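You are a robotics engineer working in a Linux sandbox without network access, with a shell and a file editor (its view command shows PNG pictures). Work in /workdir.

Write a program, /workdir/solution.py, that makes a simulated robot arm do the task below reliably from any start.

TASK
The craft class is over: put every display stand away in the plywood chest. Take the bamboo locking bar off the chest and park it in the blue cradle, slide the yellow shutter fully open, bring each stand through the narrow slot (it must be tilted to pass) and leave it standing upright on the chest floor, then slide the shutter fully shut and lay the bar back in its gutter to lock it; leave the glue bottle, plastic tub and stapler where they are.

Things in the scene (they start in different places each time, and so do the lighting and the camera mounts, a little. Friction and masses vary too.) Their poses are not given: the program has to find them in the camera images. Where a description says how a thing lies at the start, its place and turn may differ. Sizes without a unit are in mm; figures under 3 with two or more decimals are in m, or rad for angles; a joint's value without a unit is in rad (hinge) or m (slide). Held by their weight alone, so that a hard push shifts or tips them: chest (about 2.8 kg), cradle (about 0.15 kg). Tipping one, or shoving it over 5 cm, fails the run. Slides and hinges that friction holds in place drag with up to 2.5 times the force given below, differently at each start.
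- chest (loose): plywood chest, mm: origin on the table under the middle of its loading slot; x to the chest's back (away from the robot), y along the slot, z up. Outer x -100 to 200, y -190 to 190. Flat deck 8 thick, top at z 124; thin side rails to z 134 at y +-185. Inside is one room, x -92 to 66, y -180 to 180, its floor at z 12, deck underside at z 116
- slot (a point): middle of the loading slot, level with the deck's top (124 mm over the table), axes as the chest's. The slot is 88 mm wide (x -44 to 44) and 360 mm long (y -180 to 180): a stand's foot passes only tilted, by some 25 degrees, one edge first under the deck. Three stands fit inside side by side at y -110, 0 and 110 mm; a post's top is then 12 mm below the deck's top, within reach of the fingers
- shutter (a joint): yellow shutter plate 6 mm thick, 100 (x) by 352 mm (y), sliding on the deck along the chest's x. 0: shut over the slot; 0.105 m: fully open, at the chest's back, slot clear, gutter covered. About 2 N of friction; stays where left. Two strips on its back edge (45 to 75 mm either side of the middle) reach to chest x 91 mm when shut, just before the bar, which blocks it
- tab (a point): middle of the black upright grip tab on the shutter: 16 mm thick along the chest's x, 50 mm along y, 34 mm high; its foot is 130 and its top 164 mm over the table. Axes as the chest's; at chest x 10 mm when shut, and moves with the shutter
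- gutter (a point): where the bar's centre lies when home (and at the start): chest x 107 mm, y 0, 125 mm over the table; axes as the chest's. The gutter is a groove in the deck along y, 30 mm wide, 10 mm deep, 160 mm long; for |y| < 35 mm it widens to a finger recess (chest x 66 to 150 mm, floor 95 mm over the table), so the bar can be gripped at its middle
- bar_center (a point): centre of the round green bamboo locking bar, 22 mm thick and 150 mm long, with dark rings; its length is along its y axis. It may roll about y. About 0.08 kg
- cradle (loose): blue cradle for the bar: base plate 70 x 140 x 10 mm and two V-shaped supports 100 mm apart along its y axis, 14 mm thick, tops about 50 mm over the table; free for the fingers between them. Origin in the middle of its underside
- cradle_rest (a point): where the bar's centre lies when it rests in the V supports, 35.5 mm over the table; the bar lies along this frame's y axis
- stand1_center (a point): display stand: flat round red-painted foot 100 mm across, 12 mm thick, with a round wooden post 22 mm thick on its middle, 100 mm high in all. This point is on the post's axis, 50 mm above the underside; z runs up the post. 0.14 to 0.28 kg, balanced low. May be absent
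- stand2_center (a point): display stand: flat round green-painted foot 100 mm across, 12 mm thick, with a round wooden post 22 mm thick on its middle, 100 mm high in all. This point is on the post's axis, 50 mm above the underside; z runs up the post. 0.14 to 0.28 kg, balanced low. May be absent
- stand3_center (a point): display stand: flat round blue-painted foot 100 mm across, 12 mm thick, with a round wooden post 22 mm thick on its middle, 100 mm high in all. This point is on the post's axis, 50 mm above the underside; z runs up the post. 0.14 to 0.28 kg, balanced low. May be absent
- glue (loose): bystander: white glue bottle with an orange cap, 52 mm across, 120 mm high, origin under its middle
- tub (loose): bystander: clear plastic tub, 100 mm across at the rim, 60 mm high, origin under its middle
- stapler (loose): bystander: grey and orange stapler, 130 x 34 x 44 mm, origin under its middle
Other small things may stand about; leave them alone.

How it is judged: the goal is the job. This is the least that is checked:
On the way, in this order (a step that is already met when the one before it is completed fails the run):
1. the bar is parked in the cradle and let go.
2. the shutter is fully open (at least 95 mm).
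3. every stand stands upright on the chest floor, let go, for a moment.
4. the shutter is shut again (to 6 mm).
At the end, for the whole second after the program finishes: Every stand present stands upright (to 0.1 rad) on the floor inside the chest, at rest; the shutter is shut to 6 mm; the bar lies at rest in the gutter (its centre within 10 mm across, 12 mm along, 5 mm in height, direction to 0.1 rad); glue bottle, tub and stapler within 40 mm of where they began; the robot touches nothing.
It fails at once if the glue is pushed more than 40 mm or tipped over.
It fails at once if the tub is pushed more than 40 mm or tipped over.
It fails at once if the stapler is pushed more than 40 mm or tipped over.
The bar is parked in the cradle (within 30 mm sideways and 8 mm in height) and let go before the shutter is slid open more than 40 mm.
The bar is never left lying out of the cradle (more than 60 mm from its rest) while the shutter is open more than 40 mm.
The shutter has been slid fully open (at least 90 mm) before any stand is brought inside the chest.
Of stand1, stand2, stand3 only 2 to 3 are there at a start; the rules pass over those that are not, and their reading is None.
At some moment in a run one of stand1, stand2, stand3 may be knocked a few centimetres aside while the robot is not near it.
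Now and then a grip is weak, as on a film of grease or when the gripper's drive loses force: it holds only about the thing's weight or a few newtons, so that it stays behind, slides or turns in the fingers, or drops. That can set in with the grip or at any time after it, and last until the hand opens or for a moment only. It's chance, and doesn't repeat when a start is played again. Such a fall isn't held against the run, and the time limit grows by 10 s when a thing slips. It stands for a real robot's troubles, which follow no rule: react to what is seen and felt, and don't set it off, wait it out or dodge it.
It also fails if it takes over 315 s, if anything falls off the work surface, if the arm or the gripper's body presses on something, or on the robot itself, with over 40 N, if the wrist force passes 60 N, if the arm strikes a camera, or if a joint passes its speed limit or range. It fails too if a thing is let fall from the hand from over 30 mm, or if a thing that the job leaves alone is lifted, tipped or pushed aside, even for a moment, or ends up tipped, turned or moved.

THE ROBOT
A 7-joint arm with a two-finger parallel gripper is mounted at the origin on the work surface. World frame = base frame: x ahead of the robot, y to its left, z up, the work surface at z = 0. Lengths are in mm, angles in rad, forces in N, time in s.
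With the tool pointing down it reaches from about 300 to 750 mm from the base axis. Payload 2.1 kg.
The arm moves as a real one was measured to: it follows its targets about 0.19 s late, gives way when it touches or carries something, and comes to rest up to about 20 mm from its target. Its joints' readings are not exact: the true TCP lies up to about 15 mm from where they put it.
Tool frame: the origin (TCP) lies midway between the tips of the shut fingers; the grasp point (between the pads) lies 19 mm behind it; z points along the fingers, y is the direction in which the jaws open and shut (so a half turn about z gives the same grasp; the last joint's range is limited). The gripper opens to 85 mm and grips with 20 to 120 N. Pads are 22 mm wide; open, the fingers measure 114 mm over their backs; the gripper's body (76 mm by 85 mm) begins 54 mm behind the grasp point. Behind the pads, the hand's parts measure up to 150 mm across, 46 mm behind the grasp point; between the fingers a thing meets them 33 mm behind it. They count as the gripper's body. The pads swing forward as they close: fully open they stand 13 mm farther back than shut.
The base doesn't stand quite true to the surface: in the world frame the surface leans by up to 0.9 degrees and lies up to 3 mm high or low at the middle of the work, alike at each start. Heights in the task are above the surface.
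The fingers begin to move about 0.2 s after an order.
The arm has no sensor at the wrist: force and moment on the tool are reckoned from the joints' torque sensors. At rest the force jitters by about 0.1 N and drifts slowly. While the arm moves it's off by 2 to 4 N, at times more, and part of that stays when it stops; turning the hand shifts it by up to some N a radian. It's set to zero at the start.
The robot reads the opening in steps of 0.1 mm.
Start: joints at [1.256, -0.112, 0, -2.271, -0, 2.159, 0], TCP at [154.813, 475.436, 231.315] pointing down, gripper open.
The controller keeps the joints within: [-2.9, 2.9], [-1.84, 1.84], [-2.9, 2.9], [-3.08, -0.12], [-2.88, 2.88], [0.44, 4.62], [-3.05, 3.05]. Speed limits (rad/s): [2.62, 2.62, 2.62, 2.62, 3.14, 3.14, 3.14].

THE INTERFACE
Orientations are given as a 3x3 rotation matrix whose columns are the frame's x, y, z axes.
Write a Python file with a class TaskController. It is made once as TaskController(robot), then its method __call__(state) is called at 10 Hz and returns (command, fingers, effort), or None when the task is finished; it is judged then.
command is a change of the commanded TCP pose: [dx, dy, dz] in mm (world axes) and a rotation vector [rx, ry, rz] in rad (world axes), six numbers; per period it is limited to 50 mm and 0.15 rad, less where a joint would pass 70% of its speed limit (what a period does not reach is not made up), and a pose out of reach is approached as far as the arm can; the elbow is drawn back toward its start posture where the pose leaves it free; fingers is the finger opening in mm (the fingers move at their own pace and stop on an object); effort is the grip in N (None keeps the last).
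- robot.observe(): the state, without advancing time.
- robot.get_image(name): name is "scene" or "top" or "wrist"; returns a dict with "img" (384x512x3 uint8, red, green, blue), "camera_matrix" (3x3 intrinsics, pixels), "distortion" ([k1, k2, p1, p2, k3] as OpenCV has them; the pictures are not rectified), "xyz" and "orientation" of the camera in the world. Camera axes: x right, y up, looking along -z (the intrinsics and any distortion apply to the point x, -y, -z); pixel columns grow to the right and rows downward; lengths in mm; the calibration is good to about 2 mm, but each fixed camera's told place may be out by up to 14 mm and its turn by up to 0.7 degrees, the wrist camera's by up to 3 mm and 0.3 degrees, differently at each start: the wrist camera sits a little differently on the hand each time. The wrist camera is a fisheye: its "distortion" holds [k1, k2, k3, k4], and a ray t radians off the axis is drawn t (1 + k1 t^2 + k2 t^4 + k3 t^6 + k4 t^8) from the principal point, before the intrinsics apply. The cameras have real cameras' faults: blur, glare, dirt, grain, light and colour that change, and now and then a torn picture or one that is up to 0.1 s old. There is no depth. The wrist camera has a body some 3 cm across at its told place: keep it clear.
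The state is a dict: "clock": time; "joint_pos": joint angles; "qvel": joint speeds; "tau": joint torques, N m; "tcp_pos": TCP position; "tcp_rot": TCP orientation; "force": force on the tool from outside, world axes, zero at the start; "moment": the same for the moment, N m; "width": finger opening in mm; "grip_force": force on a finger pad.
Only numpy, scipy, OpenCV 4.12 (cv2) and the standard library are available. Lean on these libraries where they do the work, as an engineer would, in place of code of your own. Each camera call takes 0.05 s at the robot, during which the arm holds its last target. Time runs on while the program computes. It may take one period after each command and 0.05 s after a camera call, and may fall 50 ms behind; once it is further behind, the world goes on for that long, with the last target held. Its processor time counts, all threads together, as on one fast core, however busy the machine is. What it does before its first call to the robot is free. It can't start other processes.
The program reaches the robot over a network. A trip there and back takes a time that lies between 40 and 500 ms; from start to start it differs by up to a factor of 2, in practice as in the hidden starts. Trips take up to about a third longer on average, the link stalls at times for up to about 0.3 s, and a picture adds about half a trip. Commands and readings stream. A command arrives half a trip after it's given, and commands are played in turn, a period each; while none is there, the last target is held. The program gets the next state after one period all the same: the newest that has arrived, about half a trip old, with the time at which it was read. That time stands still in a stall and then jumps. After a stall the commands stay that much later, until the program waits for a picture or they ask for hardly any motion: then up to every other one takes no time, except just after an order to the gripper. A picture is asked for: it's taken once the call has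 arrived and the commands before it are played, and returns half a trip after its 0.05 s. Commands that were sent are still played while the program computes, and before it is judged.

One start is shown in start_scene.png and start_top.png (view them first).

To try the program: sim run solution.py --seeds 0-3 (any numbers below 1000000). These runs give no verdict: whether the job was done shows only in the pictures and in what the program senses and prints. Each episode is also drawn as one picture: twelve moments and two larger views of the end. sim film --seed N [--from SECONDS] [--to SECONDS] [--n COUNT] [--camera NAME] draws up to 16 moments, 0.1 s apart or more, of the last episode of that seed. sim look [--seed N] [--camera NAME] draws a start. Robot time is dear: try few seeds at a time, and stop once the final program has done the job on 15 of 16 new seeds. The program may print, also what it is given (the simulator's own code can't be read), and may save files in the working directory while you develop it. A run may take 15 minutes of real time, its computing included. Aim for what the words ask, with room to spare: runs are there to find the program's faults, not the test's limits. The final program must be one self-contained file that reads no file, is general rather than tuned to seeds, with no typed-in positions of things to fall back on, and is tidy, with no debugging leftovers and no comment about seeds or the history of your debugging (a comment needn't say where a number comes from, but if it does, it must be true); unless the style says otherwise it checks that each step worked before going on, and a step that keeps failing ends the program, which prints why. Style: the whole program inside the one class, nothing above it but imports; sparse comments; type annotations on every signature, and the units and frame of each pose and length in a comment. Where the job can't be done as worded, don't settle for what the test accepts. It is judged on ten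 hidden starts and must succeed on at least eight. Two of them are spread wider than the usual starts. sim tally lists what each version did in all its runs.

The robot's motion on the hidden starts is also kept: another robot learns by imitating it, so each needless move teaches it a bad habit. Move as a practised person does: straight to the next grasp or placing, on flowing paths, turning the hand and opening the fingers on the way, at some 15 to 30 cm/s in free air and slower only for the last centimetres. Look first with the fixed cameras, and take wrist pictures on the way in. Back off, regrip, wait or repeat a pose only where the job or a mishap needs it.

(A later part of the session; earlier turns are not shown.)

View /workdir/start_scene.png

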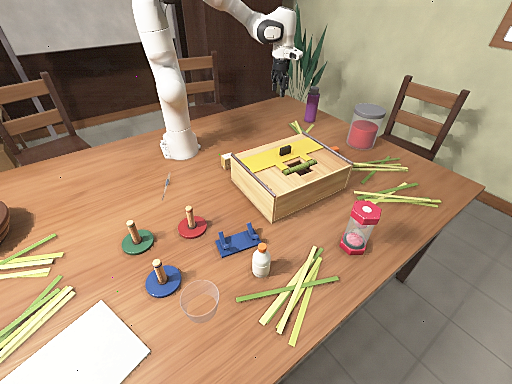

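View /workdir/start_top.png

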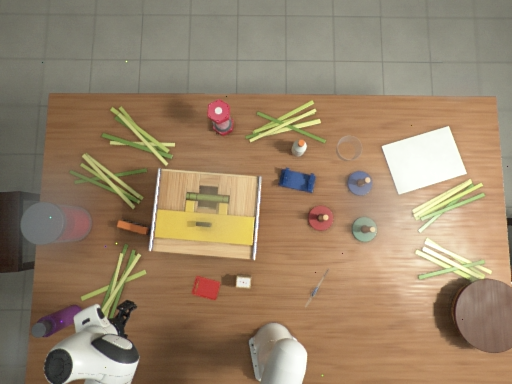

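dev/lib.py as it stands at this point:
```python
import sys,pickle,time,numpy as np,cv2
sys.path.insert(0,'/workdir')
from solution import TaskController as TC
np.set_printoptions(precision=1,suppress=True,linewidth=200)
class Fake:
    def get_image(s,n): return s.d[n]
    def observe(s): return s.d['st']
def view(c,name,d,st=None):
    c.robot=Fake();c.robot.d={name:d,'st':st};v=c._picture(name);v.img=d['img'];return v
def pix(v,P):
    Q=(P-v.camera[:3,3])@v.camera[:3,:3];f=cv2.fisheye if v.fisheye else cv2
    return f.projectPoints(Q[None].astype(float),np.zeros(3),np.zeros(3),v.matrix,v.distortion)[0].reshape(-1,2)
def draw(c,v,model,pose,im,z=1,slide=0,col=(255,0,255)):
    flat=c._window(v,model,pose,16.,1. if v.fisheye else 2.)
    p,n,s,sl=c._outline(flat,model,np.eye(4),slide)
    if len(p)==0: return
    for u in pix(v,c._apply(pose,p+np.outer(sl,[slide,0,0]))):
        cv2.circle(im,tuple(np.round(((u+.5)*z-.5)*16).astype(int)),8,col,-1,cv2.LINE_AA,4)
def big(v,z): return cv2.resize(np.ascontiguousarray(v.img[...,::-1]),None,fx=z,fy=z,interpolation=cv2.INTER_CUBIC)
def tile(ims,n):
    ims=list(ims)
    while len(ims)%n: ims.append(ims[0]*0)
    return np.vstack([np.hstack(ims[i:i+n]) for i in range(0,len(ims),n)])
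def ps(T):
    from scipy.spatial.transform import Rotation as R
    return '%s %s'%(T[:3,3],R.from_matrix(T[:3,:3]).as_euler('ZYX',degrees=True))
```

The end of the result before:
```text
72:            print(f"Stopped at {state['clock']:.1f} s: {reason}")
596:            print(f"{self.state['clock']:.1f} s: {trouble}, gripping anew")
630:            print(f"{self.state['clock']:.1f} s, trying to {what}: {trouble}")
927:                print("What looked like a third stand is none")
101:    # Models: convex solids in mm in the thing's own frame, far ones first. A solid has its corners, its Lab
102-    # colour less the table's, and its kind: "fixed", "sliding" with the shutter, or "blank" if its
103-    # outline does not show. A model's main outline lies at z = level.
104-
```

```bash
cd /workdir; md5sum solution.py; sim run solution.py --seeds 200-203
```

```text
ff1aa0852bc3709def4403c3b9cc6e88  solution.py
seed 200: ran (69.4 s, 3.89 s of it while the program computed)
  peaks (forces smoothed over 0.04 s; joint_speed as a share of its limit): {'wrist_N': 10.38, 'joint_speed': 0.39}
seed 201: ran (85.61 s, 3.93 s of it while the program computed)
  peaks (forces smoothed over 0.04 s; joint_speed as a share of its limit): {'wrist_N': 8.38, 'joint_speed': 0.41}
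seed 202: ran (80.94 s, 3.23 s of it while the program computed)
  peaks (forces smoothed over 0.04 s; joint_speed as a share of its limit): {'wrist_N': 11.32, 'joint_speed': 0.41}
seed 203: ran (82.01 s, 4.08 s of it while the program computed)
  peaks (forces smoothed over 0.04 s; joint_speed as a share of its limit): {'wrist_N': 9.77, 'joint_speed': 0.41}
seed 200 drawn, picture: /workdir/pics/film_68_200.png
seed 201 drawn, picture: /workdir/pics/film_68_201.png
seed 202 drawn, picture: /workdir/pics/film_68_202.png
seed 203 drawn, picture: /workdir/pics/film_68_203.png
4 run
```

View /workdir/pics/film_68_200.png

View /workdir/pics/film_68_201.png

View /workdir/pics/film_68_202.png

View /workdir/pics/film_68_203.png

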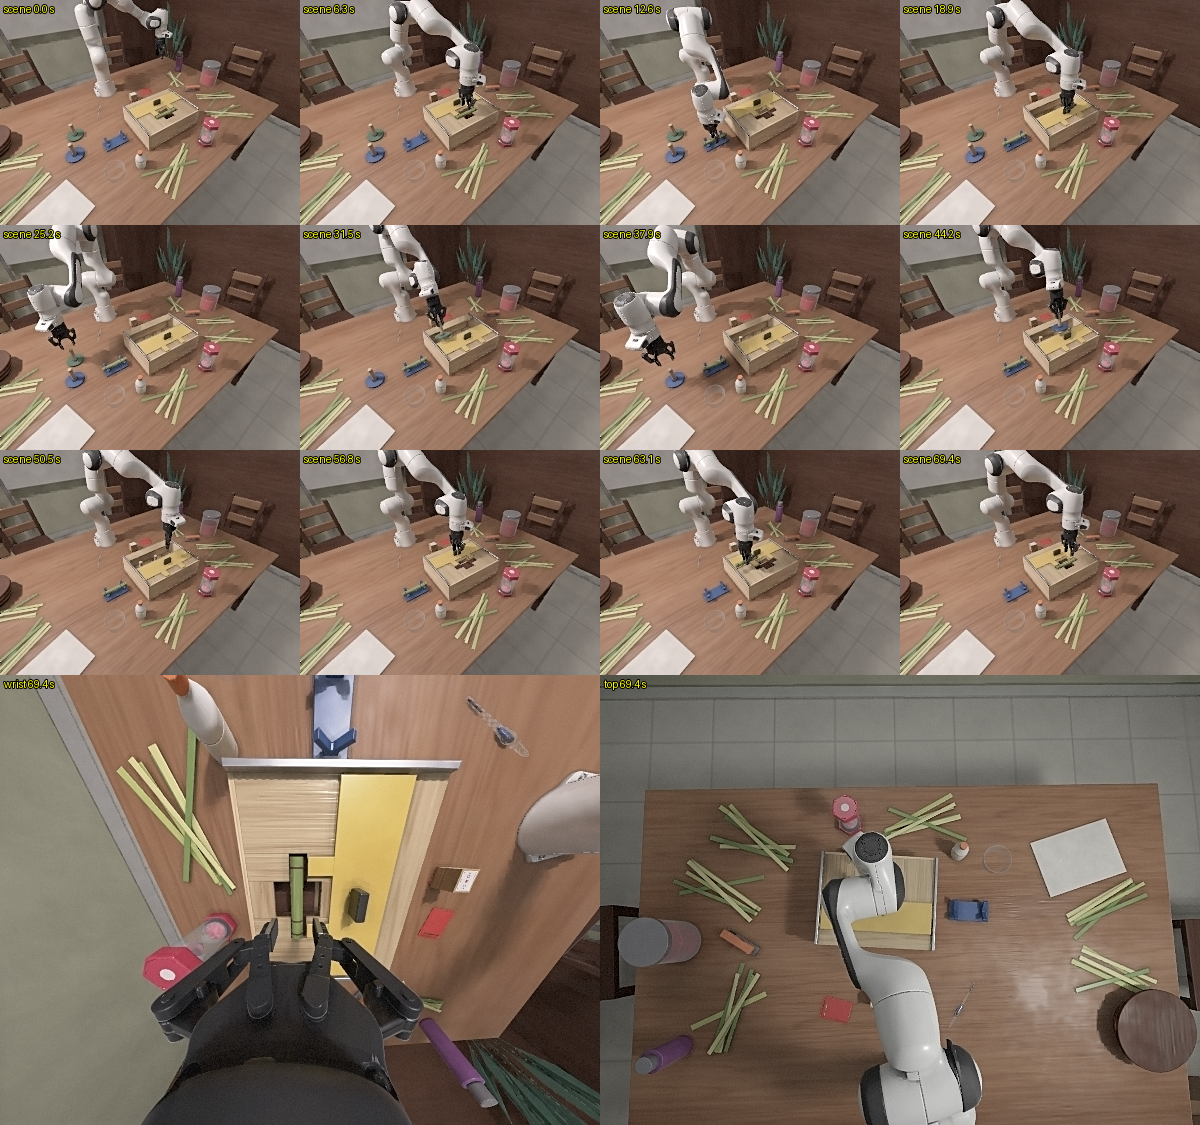

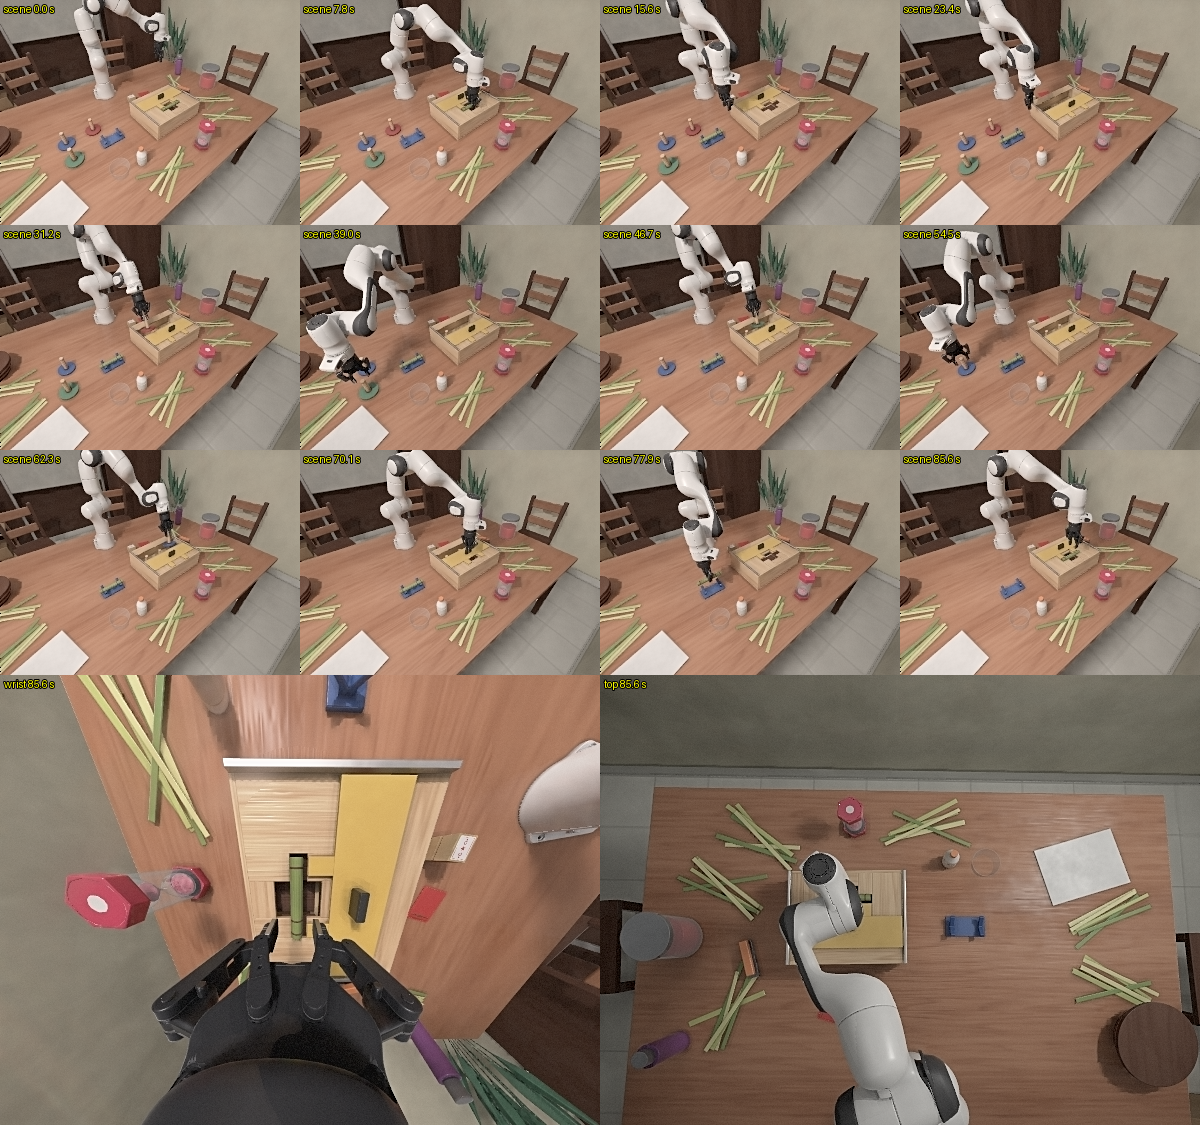

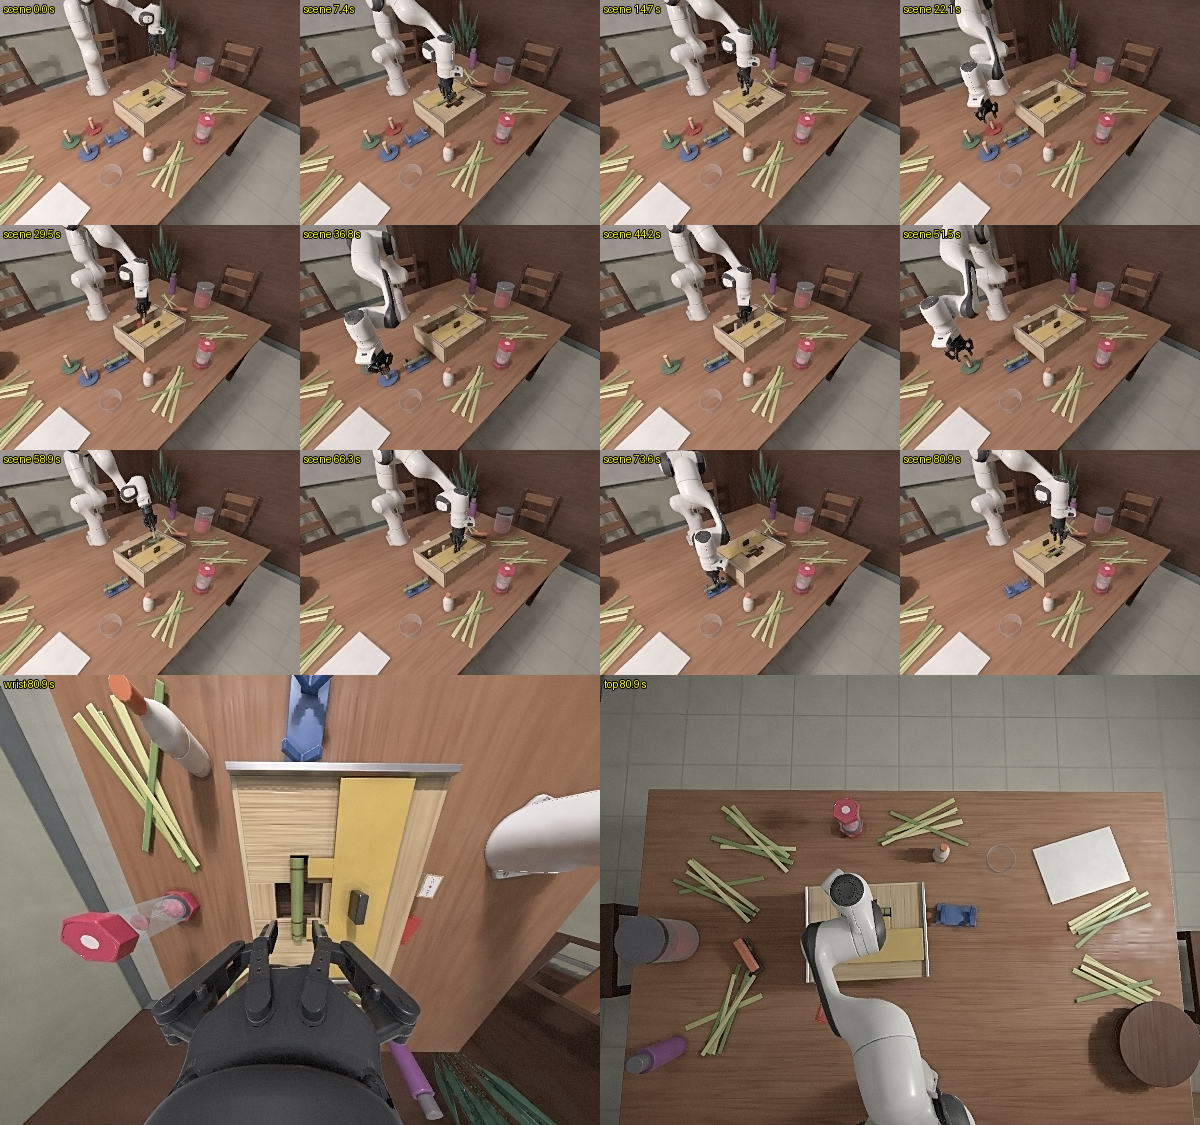

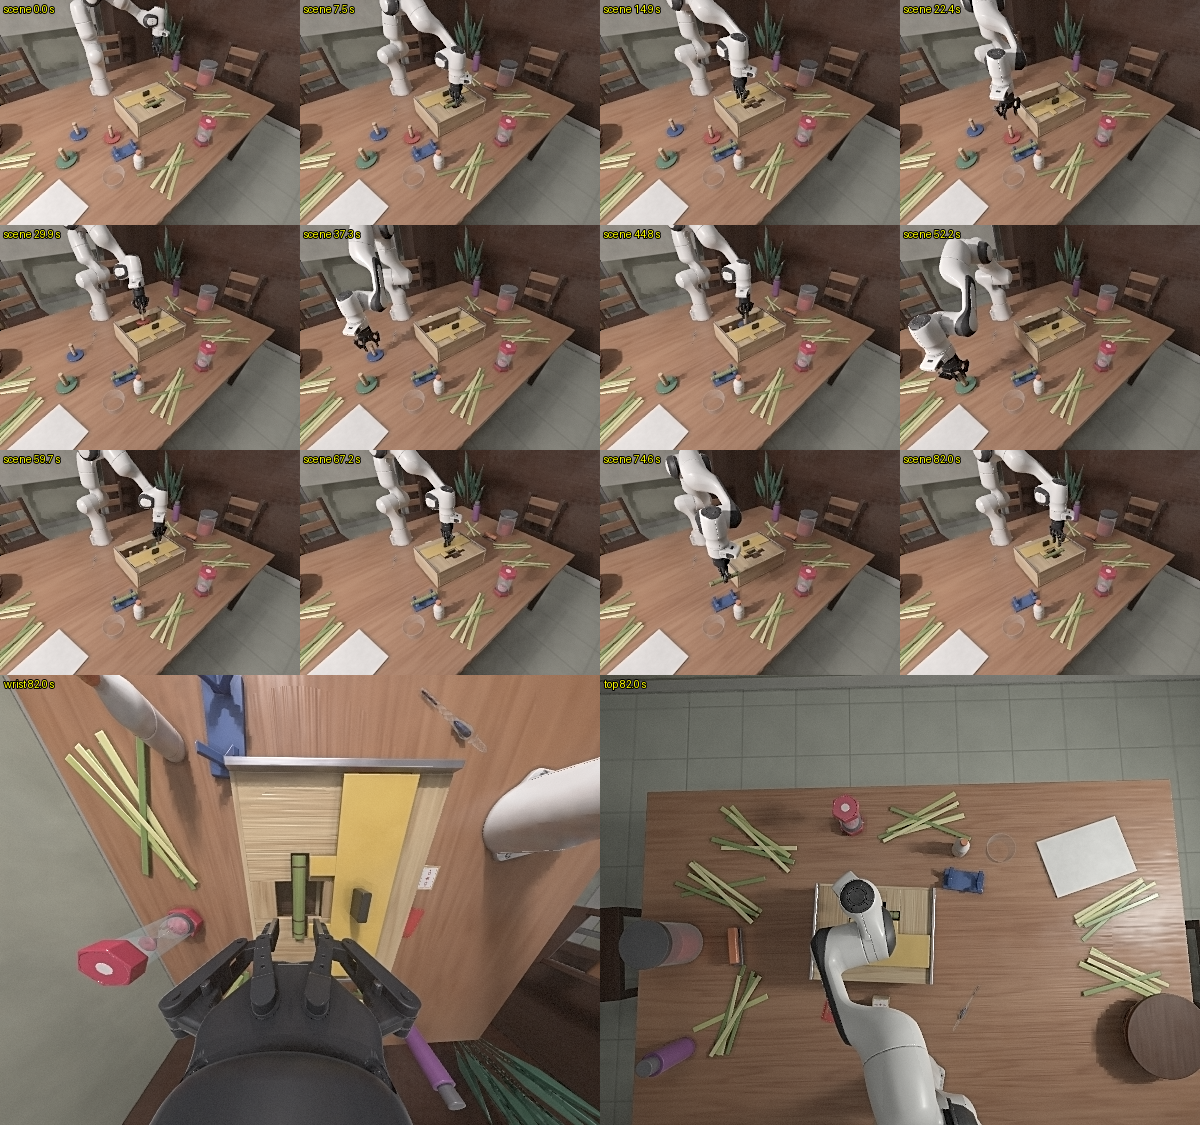

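```bash
cd /workdir/dev; python3 - <<'E'
from lib import *
log,pics,fits=pickle.load(open('runs/110.pkl','rb'))
for n,d,s in pics:
    if n=='wrist':
        R=s['tcp_rot']*[1,-1,-1]; print('camera in hand',R.T@(d['xyz']-s['tcp_pos'])); break
E
cd ..; sim film --seed 202 --from 10 --to 13 --n 6 --camera scene; sim film --seed 203 --from 0 --to 82 --n 4 --camera top
```

```text
camera in hand [-80.6   5.8 142. ]
picture: /workdir/pics/part_3_202.png
picture: /workdir/pics/part_4_203.png
```

View /workdir/pics/part_3_202.png

View /workdir/pics/part_4_203.png

```bash
cd /workdir; sim run solution.py --seeds 204-207
```

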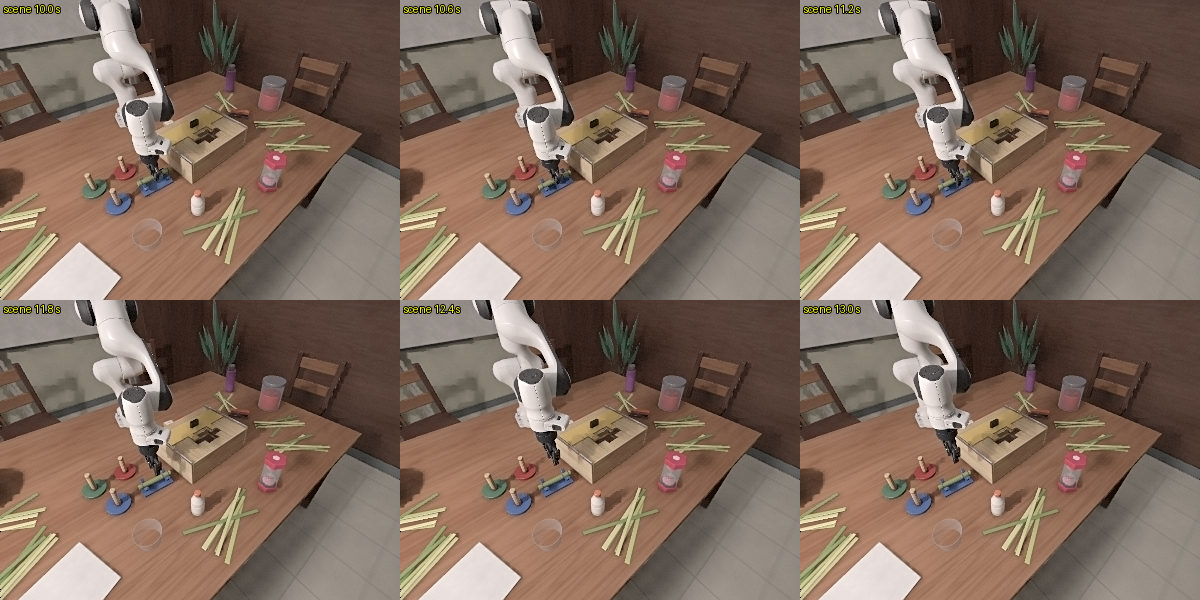

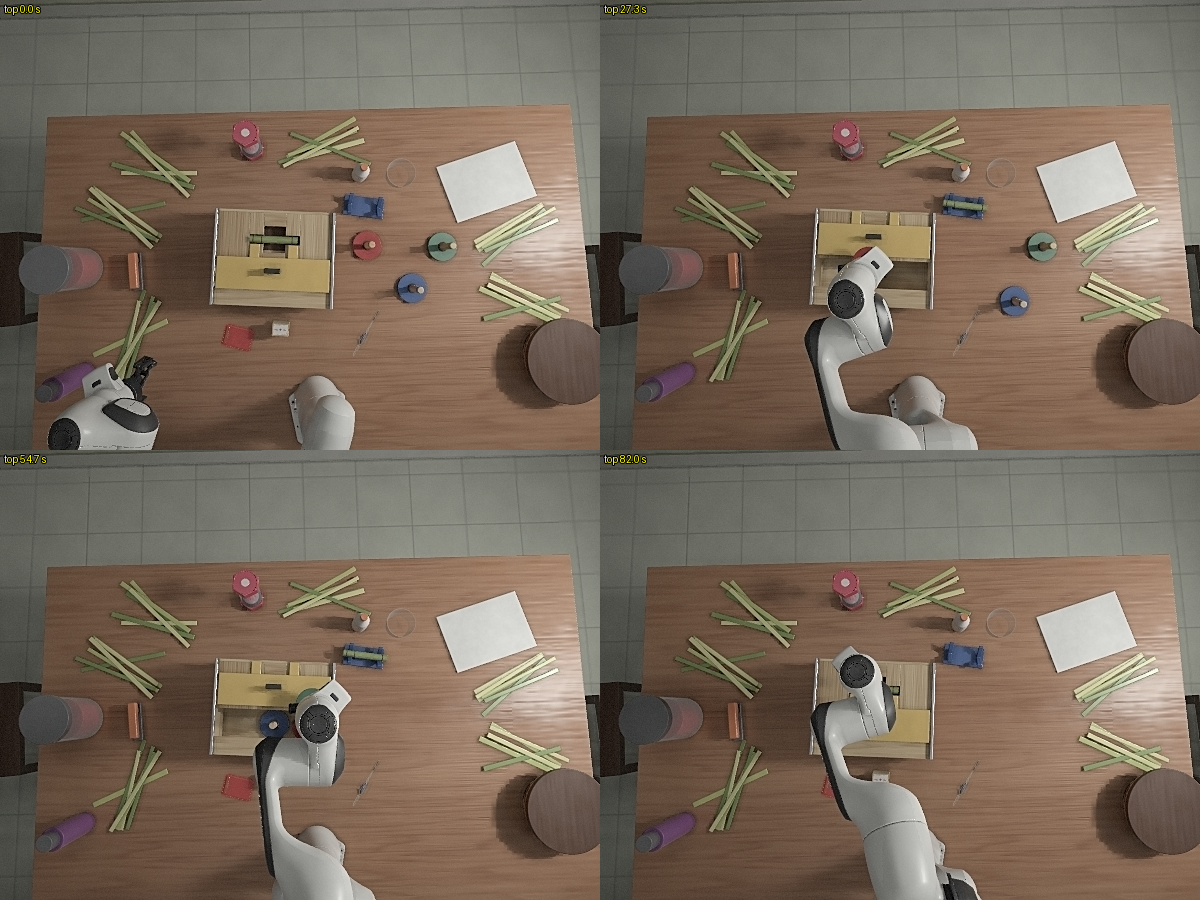

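```text
seed 204: ran (74.8 s, 3.56 s of it while the program computed)
  peaks (forces smoothed over 0.04 s; joint_speed as a share of its limit): {'wrist_N': 8.61, 'joint_speed': 0.4}
  printed:
    7.1 s: the grip went weak, gripping anew
seed 205: ran (69.98 s, 4.04 s of it while the program computed)
  peaks (forces smoothed over 0.04 s; joint_speed as a share of its limit): {'wrist_N': 7.64, 'joint_speed': 0.4}
seed 206: ran (79.9 s, 4.15 s of it while the program computed)
  peaks (forces smoothed over 0.04 s; joint_speed as a share of its limit): {'wrist_N': 8.73, 'joint_speed': 0.41}
seed 207: ran (66.16 s, 4.03 s of it while the program computed)
  peaks (forces smoothed over 0.04 s; joint_speed as a share of its limit): {'wrist_N': 7.35, 'joint_speed': 0.39}
seed 204 drawn, picture: /workdir/pics/film_72_204.png
seed 205 drawn, picture: /workdir/pics/film_72_205.png
seed 206 drawn, picture: /workdir/pics/film_72_206.png
seed 207 drawn, picture: /workdir/pics/film_72_207.png
4 run
```

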